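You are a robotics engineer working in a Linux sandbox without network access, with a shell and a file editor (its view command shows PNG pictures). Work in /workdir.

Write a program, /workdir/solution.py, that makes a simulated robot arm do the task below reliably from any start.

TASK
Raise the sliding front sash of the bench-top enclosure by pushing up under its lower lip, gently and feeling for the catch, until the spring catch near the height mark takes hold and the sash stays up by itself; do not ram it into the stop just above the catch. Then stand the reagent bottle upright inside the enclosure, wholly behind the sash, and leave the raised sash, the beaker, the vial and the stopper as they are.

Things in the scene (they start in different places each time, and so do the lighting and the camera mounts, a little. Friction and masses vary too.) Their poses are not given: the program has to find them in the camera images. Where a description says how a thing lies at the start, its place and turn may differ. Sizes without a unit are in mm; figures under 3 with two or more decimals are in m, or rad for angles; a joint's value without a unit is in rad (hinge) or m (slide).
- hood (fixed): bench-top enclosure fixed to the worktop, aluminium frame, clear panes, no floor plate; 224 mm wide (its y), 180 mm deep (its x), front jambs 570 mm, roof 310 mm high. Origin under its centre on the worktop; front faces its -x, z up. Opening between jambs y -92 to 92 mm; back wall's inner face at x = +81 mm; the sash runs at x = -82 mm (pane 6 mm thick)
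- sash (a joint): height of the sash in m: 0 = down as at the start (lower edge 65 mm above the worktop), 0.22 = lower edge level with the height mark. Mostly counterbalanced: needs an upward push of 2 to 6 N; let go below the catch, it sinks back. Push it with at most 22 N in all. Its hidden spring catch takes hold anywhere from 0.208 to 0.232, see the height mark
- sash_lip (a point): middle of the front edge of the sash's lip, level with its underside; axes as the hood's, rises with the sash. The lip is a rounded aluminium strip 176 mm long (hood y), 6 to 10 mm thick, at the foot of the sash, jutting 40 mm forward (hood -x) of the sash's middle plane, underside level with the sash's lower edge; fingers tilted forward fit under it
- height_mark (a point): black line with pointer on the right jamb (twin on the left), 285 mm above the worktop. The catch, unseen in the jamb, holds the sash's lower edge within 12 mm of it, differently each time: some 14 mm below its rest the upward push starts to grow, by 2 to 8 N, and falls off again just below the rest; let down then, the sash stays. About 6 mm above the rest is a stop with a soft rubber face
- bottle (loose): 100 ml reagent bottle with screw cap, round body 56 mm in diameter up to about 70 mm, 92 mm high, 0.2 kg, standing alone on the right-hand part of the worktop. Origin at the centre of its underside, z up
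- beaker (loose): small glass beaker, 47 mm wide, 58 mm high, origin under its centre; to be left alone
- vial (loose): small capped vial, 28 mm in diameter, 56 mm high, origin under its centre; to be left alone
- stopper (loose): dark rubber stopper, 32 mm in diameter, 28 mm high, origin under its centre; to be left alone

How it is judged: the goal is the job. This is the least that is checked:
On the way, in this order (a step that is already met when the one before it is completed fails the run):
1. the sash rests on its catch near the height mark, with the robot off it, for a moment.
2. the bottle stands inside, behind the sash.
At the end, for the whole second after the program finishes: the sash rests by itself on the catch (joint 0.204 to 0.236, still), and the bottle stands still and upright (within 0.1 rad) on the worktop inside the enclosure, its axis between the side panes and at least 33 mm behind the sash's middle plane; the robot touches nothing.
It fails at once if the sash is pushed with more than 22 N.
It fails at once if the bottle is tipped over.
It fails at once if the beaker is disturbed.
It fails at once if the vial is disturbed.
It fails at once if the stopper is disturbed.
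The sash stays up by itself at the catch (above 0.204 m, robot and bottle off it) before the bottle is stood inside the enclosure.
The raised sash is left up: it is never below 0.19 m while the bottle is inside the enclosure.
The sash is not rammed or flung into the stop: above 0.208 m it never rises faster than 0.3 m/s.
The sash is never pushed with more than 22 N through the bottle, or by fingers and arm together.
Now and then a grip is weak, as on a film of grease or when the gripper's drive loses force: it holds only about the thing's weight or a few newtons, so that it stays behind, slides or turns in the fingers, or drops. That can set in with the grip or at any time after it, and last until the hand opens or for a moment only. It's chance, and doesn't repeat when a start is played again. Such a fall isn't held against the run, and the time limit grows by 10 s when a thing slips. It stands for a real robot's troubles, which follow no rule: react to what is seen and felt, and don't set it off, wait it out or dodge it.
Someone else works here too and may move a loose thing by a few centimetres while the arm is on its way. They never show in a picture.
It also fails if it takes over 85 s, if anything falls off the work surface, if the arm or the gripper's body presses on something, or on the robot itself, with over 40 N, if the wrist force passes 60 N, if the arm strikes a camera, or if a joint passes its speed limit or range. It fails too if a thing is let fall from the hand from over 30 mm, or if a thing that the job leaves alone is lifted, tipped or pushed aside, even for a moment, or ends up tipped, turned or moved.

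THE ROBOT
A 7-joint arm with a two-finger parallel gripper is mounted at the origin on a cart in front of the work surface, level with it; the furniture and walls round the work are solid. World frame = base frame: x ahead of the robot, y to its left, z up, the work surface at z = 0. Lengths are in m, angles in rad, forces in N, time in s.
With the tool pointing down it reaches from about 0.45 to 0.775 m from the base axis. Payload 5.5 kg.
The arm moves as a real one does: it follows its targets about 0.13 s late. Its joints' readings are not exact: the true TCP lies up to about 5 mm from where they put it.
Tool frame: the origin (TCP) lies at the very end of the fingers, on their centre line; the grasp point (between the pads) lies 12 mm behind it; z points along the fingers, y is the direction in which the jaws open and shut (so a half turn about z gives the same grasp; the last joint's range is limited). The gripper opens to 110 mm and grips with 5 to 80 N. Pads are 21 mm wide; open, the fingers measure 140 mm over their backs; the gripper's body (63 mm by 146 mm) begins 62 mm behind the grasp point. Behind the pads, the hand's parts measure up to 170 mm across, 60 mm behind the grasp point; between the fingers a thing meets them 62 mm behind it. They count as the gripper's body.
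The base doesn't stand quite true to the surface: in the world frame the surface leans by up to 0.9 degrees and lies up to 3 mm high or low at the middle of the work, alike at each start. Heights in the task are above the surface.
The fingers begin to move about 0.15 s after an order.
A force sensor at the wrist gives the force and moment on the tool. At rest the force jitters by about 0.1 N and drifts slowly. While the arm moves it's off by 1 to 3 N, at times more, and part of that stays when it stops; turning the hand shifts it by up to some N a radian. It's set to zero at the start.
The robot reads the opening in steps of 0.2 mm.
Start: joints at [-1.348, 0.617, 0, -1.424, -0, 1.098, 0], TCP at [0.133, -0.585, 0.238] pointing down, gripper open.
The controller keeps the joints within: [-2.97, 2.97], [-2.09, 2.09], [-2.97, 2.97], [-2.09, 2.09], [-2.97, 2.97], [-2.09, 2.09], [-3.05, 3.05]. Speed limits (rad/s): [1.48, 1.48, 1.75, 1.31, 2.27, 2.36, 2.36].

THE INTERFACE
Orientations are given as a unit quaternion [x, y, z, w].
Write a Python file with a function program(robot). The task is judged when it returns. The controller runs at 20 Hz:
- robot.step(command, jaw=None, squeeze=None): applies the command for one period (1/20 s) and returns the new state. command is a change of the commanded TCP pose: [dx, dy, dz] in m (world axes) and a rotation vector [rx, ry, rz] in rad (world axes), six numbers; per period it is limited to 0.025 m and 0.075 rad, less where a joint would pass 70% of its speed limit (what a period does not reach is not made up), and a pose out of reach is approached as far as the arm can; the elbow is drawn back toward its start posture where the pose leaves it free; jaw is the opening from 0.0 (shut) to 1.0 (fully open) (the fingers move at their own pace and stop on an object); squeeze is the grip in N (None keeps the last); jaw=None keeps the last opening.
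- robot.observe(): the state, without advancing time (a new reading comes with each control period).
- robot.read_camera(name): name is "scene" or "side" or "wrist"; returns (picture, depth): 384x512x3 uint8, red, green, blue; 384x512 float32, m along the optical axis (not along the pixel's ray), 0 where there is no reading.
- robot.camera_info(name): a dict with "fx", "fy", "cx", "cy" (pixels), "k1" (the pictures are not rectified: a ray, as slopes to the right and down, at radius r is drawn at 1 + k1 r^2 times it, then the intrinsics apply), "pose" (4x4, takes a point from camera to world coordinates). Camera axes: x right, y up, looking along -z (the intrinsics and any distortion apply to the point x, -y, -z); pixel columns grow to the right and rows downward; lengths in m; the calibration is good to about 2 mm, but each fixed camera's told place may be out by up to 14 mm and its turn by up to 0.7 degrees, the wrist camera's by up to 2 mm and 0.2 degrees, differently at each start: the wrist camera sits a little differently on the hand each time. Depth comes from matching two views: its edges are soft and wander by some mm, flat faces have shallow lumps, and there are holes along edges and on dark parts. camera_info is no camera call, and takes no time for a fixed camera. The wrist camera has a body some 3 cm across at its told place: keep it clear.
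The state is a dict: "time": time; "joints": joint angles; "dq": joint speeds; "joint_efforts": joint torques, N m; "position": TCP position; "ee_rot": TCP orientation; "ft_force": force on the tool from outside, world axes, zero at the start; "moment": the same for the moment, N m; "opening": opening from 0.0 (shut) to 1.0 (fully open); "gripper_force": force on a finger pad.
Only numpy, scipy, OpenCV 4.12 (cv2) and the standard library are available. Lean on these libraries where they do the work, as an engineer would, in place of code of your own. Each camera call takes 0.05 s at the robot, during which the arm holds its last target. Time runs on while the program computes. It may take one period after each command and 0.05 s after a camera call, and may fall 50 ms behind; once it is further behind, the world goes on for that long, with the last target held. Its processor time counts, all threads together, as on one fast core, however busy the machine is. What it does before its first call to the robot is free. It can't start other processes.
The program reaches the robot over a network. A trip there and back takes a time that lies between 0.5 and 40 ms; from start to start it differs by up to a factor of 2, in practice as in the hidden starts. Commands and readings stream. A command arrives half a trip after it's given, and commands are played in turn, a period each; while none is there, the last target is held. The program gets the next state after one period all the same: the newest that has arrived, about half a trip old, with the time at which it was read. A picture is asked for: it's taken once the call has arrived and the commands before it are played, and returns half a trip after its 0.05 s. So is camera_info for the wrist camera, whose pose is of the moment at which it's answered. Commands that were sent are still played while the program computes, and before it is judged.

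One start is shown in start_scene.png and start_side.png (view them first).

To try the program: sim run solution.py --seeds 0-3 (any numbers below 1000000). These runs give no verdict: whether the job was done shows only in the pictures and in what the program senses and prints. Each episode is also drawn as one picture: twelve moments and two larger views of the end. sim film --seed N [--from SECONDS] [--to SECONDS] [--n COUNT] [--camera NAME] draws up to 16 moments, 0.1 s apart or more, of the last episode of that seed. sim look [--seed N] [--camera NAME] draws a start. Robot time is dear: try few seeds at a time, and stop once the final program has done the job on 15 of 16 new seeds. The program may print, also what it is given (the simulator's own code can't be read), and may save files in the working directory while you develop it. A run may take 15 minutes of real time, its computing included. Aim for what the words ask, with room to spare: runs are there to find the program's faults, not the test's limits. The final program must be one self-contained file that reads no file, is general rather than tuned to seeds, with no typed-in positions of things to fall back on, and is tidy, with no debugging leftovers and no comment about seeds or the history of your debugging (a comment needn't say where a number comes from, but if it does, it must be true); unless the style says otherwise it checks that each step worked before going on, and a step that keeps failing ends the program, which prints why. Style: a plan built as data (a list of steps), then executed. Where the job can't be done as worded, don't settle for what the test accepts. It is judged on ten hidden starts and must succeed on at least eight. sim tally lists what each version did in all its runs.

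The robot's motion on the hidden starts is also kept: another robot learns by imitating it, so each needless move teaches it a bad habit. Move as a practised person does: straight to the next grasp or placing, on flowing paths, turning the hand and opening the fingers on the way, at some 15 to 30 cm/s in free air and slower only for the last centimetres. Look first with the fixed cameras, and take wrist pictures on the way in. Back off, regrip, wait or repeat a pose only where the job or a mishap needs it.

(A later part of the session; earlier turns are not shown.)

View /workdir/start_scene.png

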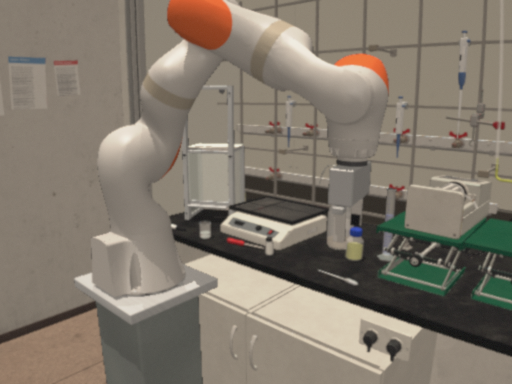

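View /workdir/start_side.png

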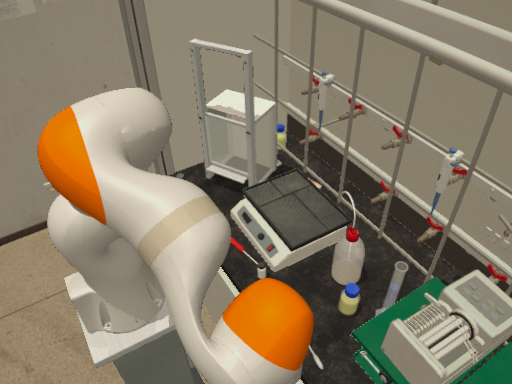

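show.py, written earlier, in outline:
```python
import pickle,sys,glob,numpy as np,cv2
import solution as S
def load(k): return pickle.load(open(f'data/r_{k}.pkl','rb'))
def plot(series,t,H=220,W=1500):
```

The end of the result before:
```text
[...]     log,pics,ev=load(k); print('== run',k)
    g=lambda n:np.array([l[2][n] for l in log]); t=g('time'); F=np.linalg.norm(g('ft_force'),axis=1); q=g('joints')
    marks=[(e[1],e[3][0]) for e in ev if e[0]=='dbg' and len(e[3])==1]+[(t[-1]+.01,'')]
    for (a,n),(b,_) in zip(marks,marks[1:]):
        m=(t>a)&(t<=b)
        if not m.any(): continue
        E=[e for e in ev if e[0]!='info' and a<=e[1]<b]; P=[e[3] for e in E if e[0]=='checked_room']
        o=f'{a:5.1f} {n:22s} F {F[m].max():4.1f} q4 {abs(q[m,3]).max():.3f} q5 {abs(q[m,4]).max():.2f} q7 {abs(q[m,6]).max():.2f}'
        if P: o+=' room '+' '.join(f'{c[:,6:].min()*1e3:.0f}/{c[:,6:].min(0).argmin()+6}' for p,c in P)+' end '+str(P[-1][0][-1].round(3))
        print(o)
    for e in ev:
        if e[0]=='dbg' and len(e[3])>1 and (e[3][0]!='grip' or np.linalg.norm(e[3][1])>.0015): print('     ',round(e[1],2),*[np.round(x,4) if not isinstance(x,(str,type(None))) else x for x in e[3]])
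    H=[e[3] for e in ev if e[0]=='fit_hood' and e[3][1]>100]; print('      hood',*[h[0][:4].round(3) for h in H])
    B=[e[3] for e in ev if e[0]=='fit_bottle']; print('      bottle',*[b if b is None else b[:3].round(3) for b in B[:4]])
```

```bash
cd /workdir && sed -n 340,472p base.py
```

```bash
cd /workdir && cat > bump.py <<'E'
from show import *
k=sys.argv[1]; log,pics,ev=load(k); t0,t1=map(float,sys.argv[2:4])
H=[e[3][0] for e in ev if e[0]=='fit_hood' and e[3][1]>100 and e[1]<t0+.6][-1]; hood=S.Hood(H[:3],H[3],H[4]); print(H)
for c,j,s in log:
    if t0<=s['time']<=t1:
        p=S.measured_pose(s); R=S.orientation(p)
        print(round(s['time'],2),'loc',hood.local(p[:3]),'ang',p[3:]-[hood.yaw,0,0],'Fh',(np.array(s['ft_force'])@hood.axes).round(1),'Ft',(np.array(s['ft_force'])@R).round(1),'Mt',(np.array(s['moment'])@R).round(2),round(s['opening']*110,1),round(s['gripper_force'],1), 'eff',np.round(s['joint_efforts'],0))
E
python3 bump.py 13 19.0 20.3; python3 bump.py 17 19.4 20.6; sim film --seed 6 --from 19 --to 20.5 --n 6 --camera side
```

```text
            new = axis + x[3:] @ across
            new /= np.linalg.norm(new)
            return Bottle(top + x[:3] - BOTTLE_HEIGHT * new, new)

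        return posed(least_squares(lambda x: np.r_[posed(x).distance(used), 0.003 * x[3:]], np.zeros(5),
                                   loss="soft_l1", f_scale=0.001, x_scale=[1, 1, 1, 20, 20], max_nfev=7).x)

    def fits(bottle, share):
        return (np.mean(np.abs(bottle.distance(cap)) < 0.003) > 0.85 and support(bottle) > 40
                and support(bottle) > share * (bottle.distance(points) < 0.008).sum())

    best = refined(likely_axis)
    if not fits(best, 0.85):
        axes = [np.array([np.sin(lean) * np.cos(turn), np.sin(lean) * np.sin(turn), np.cos(lean)])
                for lean in (0.4, 0.9, np.pi / 2) for turn in np.arange(0, 2 * np.pi, np.pi / 8)]
        axes.sort(key=lambda axis: -support(Bottle(centre - (BOTTLE_HEIGHT - 0.007) * axis, axis)))
        best = max([best] + [refined(axis) for axis in [UP] + axes[:2]], key=support)
    return best if fits(best, 0.6) else None


def find_bottle(view, expected):
    """The bottle in a wrist view, or None; a cap of which only a sliver shows is not trusted."""
    for cap in sorted(find_caps(view), key=lambda cap: np.linalg.norm(cap.mean(0) - expected.top))[:2]:
        area = len(cap) * (view.spacing * np.linalg.norm(cap.mean(0) - view.eye)) ** 2
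        bottle = fit_bottle(view, cap, expected.axis) if area > 5.5e-4 else None
        if bottle is not None:
            return bottle
    return None


# ---------------------------------------------------------------- planning

class Clutter:
    """Points on everything but the enclosure and the bottle, each with a pad for its uncertainty."""

    def __init__(self):
        self.points, self.pads, self.tree = np.zeros((0, 3)), np.zeros(0), None

    def add(self, points, pad):
        """Add points; they replace the less certain ones next to them."""
        if not len(points):
            return
        stale = cKDTree(points).query(self.points, distance_upper_bound=0.025)[0] < np.where(self.pads > pad, 0.025, 0.008)
        self.points = np.vstack([self.points[~stale], points])
        self.pads = np.r_[self.pads[~stale], np.full(len(points), pad)]
        self.tree = None

    def remove(self, mask):
        self.points, self.pads, self.tree = self.points[~mask], self.pads[~mask], None

    def nearest(self, centres):
        if self.tree is None:
            self.tree = cKDTree(self.points, balanced_tree=False)
        index = self.tree.query(centres, distance_upper_bound=0.13, eps=0.05)[1]
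        index = np.minimum(index, len(self.points) - 1)
        return self.points[index], self.pads[index]


def hand_spheres(gap, held=None):
    """Rows of x, y, z, radius in tool axes that cover the hand, the wrist and what is held."""
    spheres = [(0, side * (gap / 2 + 0.0075), z, 0.011) for side in (-1, 1) for z in (-0.008, -0.03, -0.052)]
    spheres += [(0, side * (gap / 2 + 0.018), -0.076, 0.012) for side in (-1, 1)]
    spheres += [(x, y, z, 0.012) for x in (-0.016, 0.021) for y in (-0.063, 0.063) for z in (-0.085, -0.111, -0.137)]
    spheres += [(0.002, y, -0.103, 0.033) for y in (-0.033, 0, 0.033)]
    spheres += [(0, 0, -0.19, 0.052), (0, 0, -0.24, 0.064), (0, 0, -WRIST_TO_TCP, 0.082), (*CAMERA, 0.022)]
    if held is not None:
        spheres += [(*(held.base + height * held.axis), radius) for height, radius in ((0.018, 0.033), (0.055, 0.030), (0.09, 0.022))]
    return np.array(spheres)


class Clearance:
    """Room between the hand and the enclosure, the clutter and, if given, the standing bottle."""

    def __init__(self, spheres, hood, clutter, bottle=None):
        self.spheres, self.hood, self.clutter, self.bottle = spheres, hood, clutter, bottle

    def centres(self, poses):
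        return poses[..., None, :3] + self.spheres[:, :3] @ np.swapaxes(orientation(poses), -1, -2)

    def at(self, centres, nearest):
        room = np.minimum(np.linalg.norm(centres - nearest[0], axis=-1) - nearest[1], self.hood.distance(centres))
        if self.bottle is not None:
            room = np.minimum(room, self.bottle.distance(centres))
        return room - self.spheres[:, 3]

    def __call__(self, poses):
        centres = self.centres(poses)
        return self.at(centres, self.clutter.nearest(centres))


def spacing(count):
    """Shares of a path from 0 to 1, closer together at its ends."""
    even = np.linspace(0, 1, count)
    return 0.5 * even + 0.5 * even ** 2 * (3 - 2 * even)


def path_lengths(path):
    """Distance along a path, counting whichever moves most: fingers, wrist or turning."""
    steps = np.diff(np.c_[path[:, :3], 0.9 * wrist_of(path), 0.3 * path[:, 3:]], axis=0)
    return np.r_[0, np.cumsum(np.linalg.norm(steps.reshape(-1, 3, 3), axis=2).max(1) + 1e-9)]


def retargeted(path, goal):
    """The path, eased over to a new end."""
    share = path_lengths(path)
    share /= share[-1]
    return path + (share ** 2 * (3 - 2 * share))[:, None] * (goal - path[-1])


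def arc(start, goal, cruise):
    """A rough path round the base between two poses, rising to the cruising height if it is long."""
    share = np.linspace(0, 1, 24)
    path = start + share[:, None] * (goal - start)
    ends = np.array([start, goal])
    bearing = np.interp(share, [0, 1], np.arctan2(ends[:, 1], ends[:, 0]))
    radius = np.interp(share, [0, 1], np.hypot(ends[:, 0], ends[:, 1]))
    path[:, 0], path[:, 1] = radius * np.cos(bearing), radius * np.sin(bearing)
    cruise = min(cruise, ends[:, 2].min() + 0.6 * np.linalg.norm(goal[:2] - start[:2]))
    path[:, 2] = np.maximum(path[:, 2], np.interp(share, [0, 0.25, 0.75, 1], [start[2], cruise, cruise, goal[2]]))
    return path


def side_of(pose):
    """+1 if the hand points to the left of straight out from the base, else -1."""
    wrist = wrist_of(pose)
    return 1 if wrist[0] * pose[1] - wrist[1] * pose[0] > 0 else -1


def resampled(path, shares):
    lengths = path_lengths(path)
    return np.array([np.interp(shares * lengths[-1], lengths, column) for column in path.T]).T
```

```text
[0.5449 0.3228 0.0035 0.4832 0.2247]
19.03 loc [-0.1144 -0.0442  0.0726] ang [-0.8839  0.8715 -0.003 ] Fh [ 0.1  2.3 -2.3] Ft [2.9 1.5 0.2] Mt [-0.01  1.5  -0.01] 54.5 30.0 eff [  2. -48. -23.   3.   4.   2.  -1.]
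19.08 loc [-0.1086 -0.0441  0.0665] ang [-0.8492  0.8709 -0.0023] Fh [-1.9  1.2 -2.2] Ft [ 3.1 -0.6 -0.2] Mt [-0.02  1.49 -0.03] 54.5 30.0 eff [  1. -50. -22.   3.   3.   2.  -1.]
19.13 loc [-0.1031 -0.0439  0.0612] ang [-0.8157  0.8705 -0.0017] Fh [-2.5  1.  -3.5] Ft [ 4.2 -1.2  0.4] Mt [-0.02  1.5  -0.02] 54.5 30.0 eff [ -0. -51. -23.   2.   1.   2.  -0.]
19.18 loc [-0.0977 -0.0435  0.0566] ang [-0.7831  0.8703 -0.0014] Fh [-2.4  1.4 -1.8] Ft [ 3.  -0.7 -0.9] Mt [-0.    1.48 -0.01] 54.5 30.0 eff [ -1. -50. -23.   1.   2.   2.  -0.]
19.23 loc [-0.0925 -0.043   0.0526] ang [-0.7509  0.87   -0.0011] Fh [-2.7  1.1 -4.5] Ft [ 5.2 -1.   0.8] Mt [-0.01  1.47 -0.01] 54.5 30.0 eff [ -2. -50. -24.   0.   2.   2.  -0.]
19.35 loc [-0.0823 -0.0418  0.046 ] ang [-0.6842  0.87    0.0002] Fh [-0.3 -0.7 -3.7] Ft [ 2.7 -0.8  2.5] Mt [-0.01  1.5  -0.02] 54.5 30.0 eff [ -4. -69. -21.  -1.   0.   4.   0.]
19.4 loc [-0.0793 -0.0411  0.0445] ang [-0.6649  0.8699  0.0003] Fh [-5.6  4.   3.3] Ft [ 1.9 -0.3 -7.3] Mt [ 0.54  0.69 -0.08] 54.5 30.0 eff [ -0. -39. -27.  -2.   3.   1.  -1.]
19.45 loc [-0.076  -0.0415  0.0439] ang [-0.6433  0.8722  0.0019] Fh [-14.4  -7.3  31.8] Ft [-19.8 -14.6 -25.9] Mt [ 2.87 -2.36 -0.29] 54.5 30.0 eff [  3. -37. -13.   8.   3.  -6.  -0.]
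19.5 loc [-0.0721 -0.0415  0.043 ] ang [-0.6173  0.8738  0.0031] Fh [-13.8  -9.5  35.3] Ft [-23.4 -15.8 -27. ] Mt [ 3.68 -3.25 -0.48] 54.7 30.1 eff [  2. -71.  -2.  10.  -2.  -4.   1.]
19.55 loc [-0.0701 -0.0417  0.0426] ang [-0.6026  0.8748  0.0041] Fh [-9.9 -8.1 29.8] Ft [-20.5 -12.3 -21.8] Mt [ 2.47 -2.6  -0.3 ] 54.7 30.1 eff [   2. -100.    2.    7.   -7.    0.    2.]
19.6 loc [-0.071  -0.0416  0.0427] ang [-0.6062  0.8742  0.0037] Fh [-2.3 -3.  17. ] Ft [-12.9  -3.9 -11. ] Mt [ 0.55 -1.24 -0.05] 54.7 30.0 eff [ -2. -58. -13.   0.   1.  -0.  -0.]
19.65 loc [-0.0723 -0.0412  0.0426] ang [-0.6136  0.8727  0.0024] Fh [ 2.  -0.4  4. ] Ft [-4.3  0.8 -1.1] Mt [-0.15  0.09  0.08] 54.7 30.0 eff [ -3. -52. -20.  -3.   3.   1.  -1.]
19.7 loc [-0.0735 -0.041   0.0427] ang [-0.6212  0.8718  0.0012] Fh [1.  0.2 1.5] Ft [-1.6  0.8 -0.5] Mt [-0.17  0.78  0.04] 54.7 30.0 eff [ -1. -48. -23.  -4.   2.   2.  -0.]
19.75 loc [-0.0746 -0.0412  0.0428] ang [-0.6283  0.8713  0.001 ] Fh [-0.4  0.  -1.9] Ft [ 1.6 -0.2  0.9] Mt [-0.05  1.36  0.02] 54.7 30.0 eff [ -1. -50. -25.  -3.   2.   2.  -0.]
19.8 loc [-0.0757 -0.0414  0.043 ] ang [-0.6354  0.871   0.0008] Fh [-0.1 -0.3 -2.5] Ft [ 1.9 -0.3  1.7] Mt [-0.02  1.46  0.  ] 54.7 30.0 eff [  1. -46. -26.  -2.  -1.   2.   1.]
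19.85 loc [-0.0767 -0.0417  0.0432] ang [-0.6424  0.8709  0.0007] Fh [-0.1  0.2 -2.9] Ft [2.4 0.1 1.7] Mt [-0.01  1.46 -0.01] 54.7 30.0 eff [  2. -45. -26.  -2.  -0.   2.   0.]
20.23 loc [-0.0785 -0.0422  0.0436] ang [-0.6545  0.8708  0.001 ] Fh [-0.3  0.4 -2.3] Ft [2.1 0.1 1.1] Mt [-0.03  1.46 -0.02] 54.3 69.9 eff [ -1. -54. -24.  -2.   0.   2.   0.]
[0.5355 0.335  0.0004 0.3736 0.2111]
19.44 loc [-0.1694  0.0616  0.1086] ang [1.4146 0.8701 0.0009] Fh [ 0.4  0.8 -1. ] Ft [ 0.2 -0.2  1.3] Mt [0.06 1.35 0.  ] 54.8 29.9 eff [ -3. -38.  15.   5.  -0.   1.  -1.]
19.49 loc [-0.1665  0.0635  0.106 ] ang [1.401  0.8702 0.0009] Fh [ 0.4  0.3 -0.4] Ft [ 0.1 -0.3  0.5] Mt [ 0.07  1.34 -0.01] 54.8 29.9 eff [ -4. -38.  16.   5.  -0.   1.  -0.]
19.54 loc [-0.164   0.0648  0.1019] ang [1.3883 0.8703 0.0011] Fh [-0.8  0.8 -0.7] Ft [0.1 0.9 0.9] Mt [0.03 1.35 0.  ] 54.8 29.9 eff [ -4. -37.  16.   4.   0.   1.  -0.]
19.59 loc [-0.1617  0.0656  0.0964] ang [1.3744 0.8704 0.0011] Fh [ 0.  -0.1 -0.6] Ft [ 0.6 -0.1  0.3] Mt [-0.    1.37 -0.02] 54.8 29.9 eff [ -5. -37.  17.   4.   0.   0.  -0.]
19.64 loc [-0.1594  0.0658  0.0893] ang [1.3578 0.8704 0.0012] Fh [ 0.3 -1.2 -0.2] Ft [ 0.9 -0.5 -0.7] Mt [ 0.    1.35 -0.01] 54.8 29.9 eff [ -6. -37.  18.   3.   1.   0.  -0.]
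19.69 loc [-0.1568  0.0655  0.0811] ang [1.3373 0.8707 0.0013] Fh [ 0.4 -0.1 -0.4] Ft [ 0.3 -0.4  0.2] Mt [-0.04  1.37 -0.01] 54.8 29.9 eff [ -6. -38.  19.   3.   1.   0.  -0.]
19.74 loc [-0.1538  0.0647  0.0718] ang [1.3123 0.8709 0.0012] Fh [ 1.  -0.3 -2.9] Ft [ 2.2 -1.1  1.9] Mt [-0.02  1.44  0.  ] 54.8 29.9 eff [ -5. -42.  20.   2.   0.   1.   0.]
19.79 loc [-0.1503  0.0635  0.0621] ang [1.2834 0.8709 0.0014] Fh [ 1.4 -0.4 -2.5] Ft [ 1.9 -1.5  1.6] Mt [ 0.    1.45 -0.01] 54.8 29.9 eff [ -4. -45.  21.   1.   0.   1.   0.]
19.84 loc [-0.1468  0.0628  0.0531] ang [ 1.2517  0.8726 -0.0002] Fh [-14.6  -2.2  41.6] Ft [-27.6  13.2 -31.9] Mt [-3.46 -4.51  0.7 ] 55.6 30.2 eff [ -5. -42.   2.   7.  -2.  -7.  -0.]
19.89 loc [-0.144   0.0624  0.0447] ang [ 1.2182  0.8745 -0.004 ] Fh [-18.2  -0.4  39.7] Ft [-26.2  17.1 -30.5] Mt [-4.2  -4.71  0.88] 55.9 30.5 eff [  4. -96.   4.  14.  -1.  -3.  -1.]
19.94 loc [-0.143   0.0621  0.0408] ang [ 1.2018  0.8749 -0.007 ] Fh [-15.1   2.6  32.2] Ft [-22.8  15.2 -22.9] Mt [-3.52 -3.59  0.69] 55.9 30.1 eff [  5. -95.   9.  14.  -1.  -3.  -0.]
19.99 loc [-0.1425  0.0616  0.0413] ang [ 1.2052  0.8736 -0.0042] Fh [ 0.9 -0.7 -3.6] Ft [ 3.  -1.1  2. ] Mt [0.11 1.59 0.  ] 55.7 28.9 eff [  0. -57.  21.  -0.  -0.   2.   0.]
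20.04 loc [-0.1424  0.0609  0.0425] ang [ 1.2123  0.8721 -0.0011] Fh [ 0.4 -1.1 -2.5] Ft [ 2.5 -0.7  0.9] Mt [ 0.08  1.49 -0.01] 55.7 28.9 eff [  0. -49.  22.  -2.   0.   2.   0.]
20.09 loc [-0.1431  0.0611  0.0442] ang [ 1.2199  0.8719 -0.0001] Fh [-0.4 -1.  -2.3] Ft [2.4 0.  0.7] Mt [ 0.02  1.46 -0.02] 55.7 28.9 eff [ -1. -49.  21.  -0.   0.   1.   0.]
20.14 loc [-0.1439  0.0614  0.0457] ang [1.227  0.8719 0.    ] Fh [ 0.7 -0.  -2.3] Ft [ 1.6 -0.6  1.6] Mt [-0.01  1.46  0.01] 55.7 28.9 eff [ -1. -49.  21.  -0.   0.   1.   0.]
20.19 loc [-0.1447  0.0617  0.0471] ang [1.234  0.8718 0.0002] Fh [ 0.7 -0.9 -1.7] Ft [ 1.7 -0.9  0.6] Mt [0.01 1.46 0.  ] 55.7 28.9 eff [ -0. -50.  21.   0.   1.   1.  -0.]
20.24 loc [-0.1455  0.0619  0.0485] ang [1.2407 0.8718 0.0002] Fh [ 0.2 -0.1 -0.8] Ft [ 0.7 -0.3  0.5] Mt [-0.01  1.44 -0.01] 55.7 28.9 eff [ -1. -47.  20.   0.   1.   1.  -0.]
20.57 loc [-0.1469  0.0624  0.0508] ang [1.2518 0.8717 0.0001] Fh [ 0.2 -0.3 -2.8] Ft [ 2.3 -0.3  1.7] Mt [ 0.02  1.49 -0.02] 55.2 67.7 eff [ -1. -54.  21.   0.   1.   1.   0.]
picture: /workdir/pics/part_0_6.png
```

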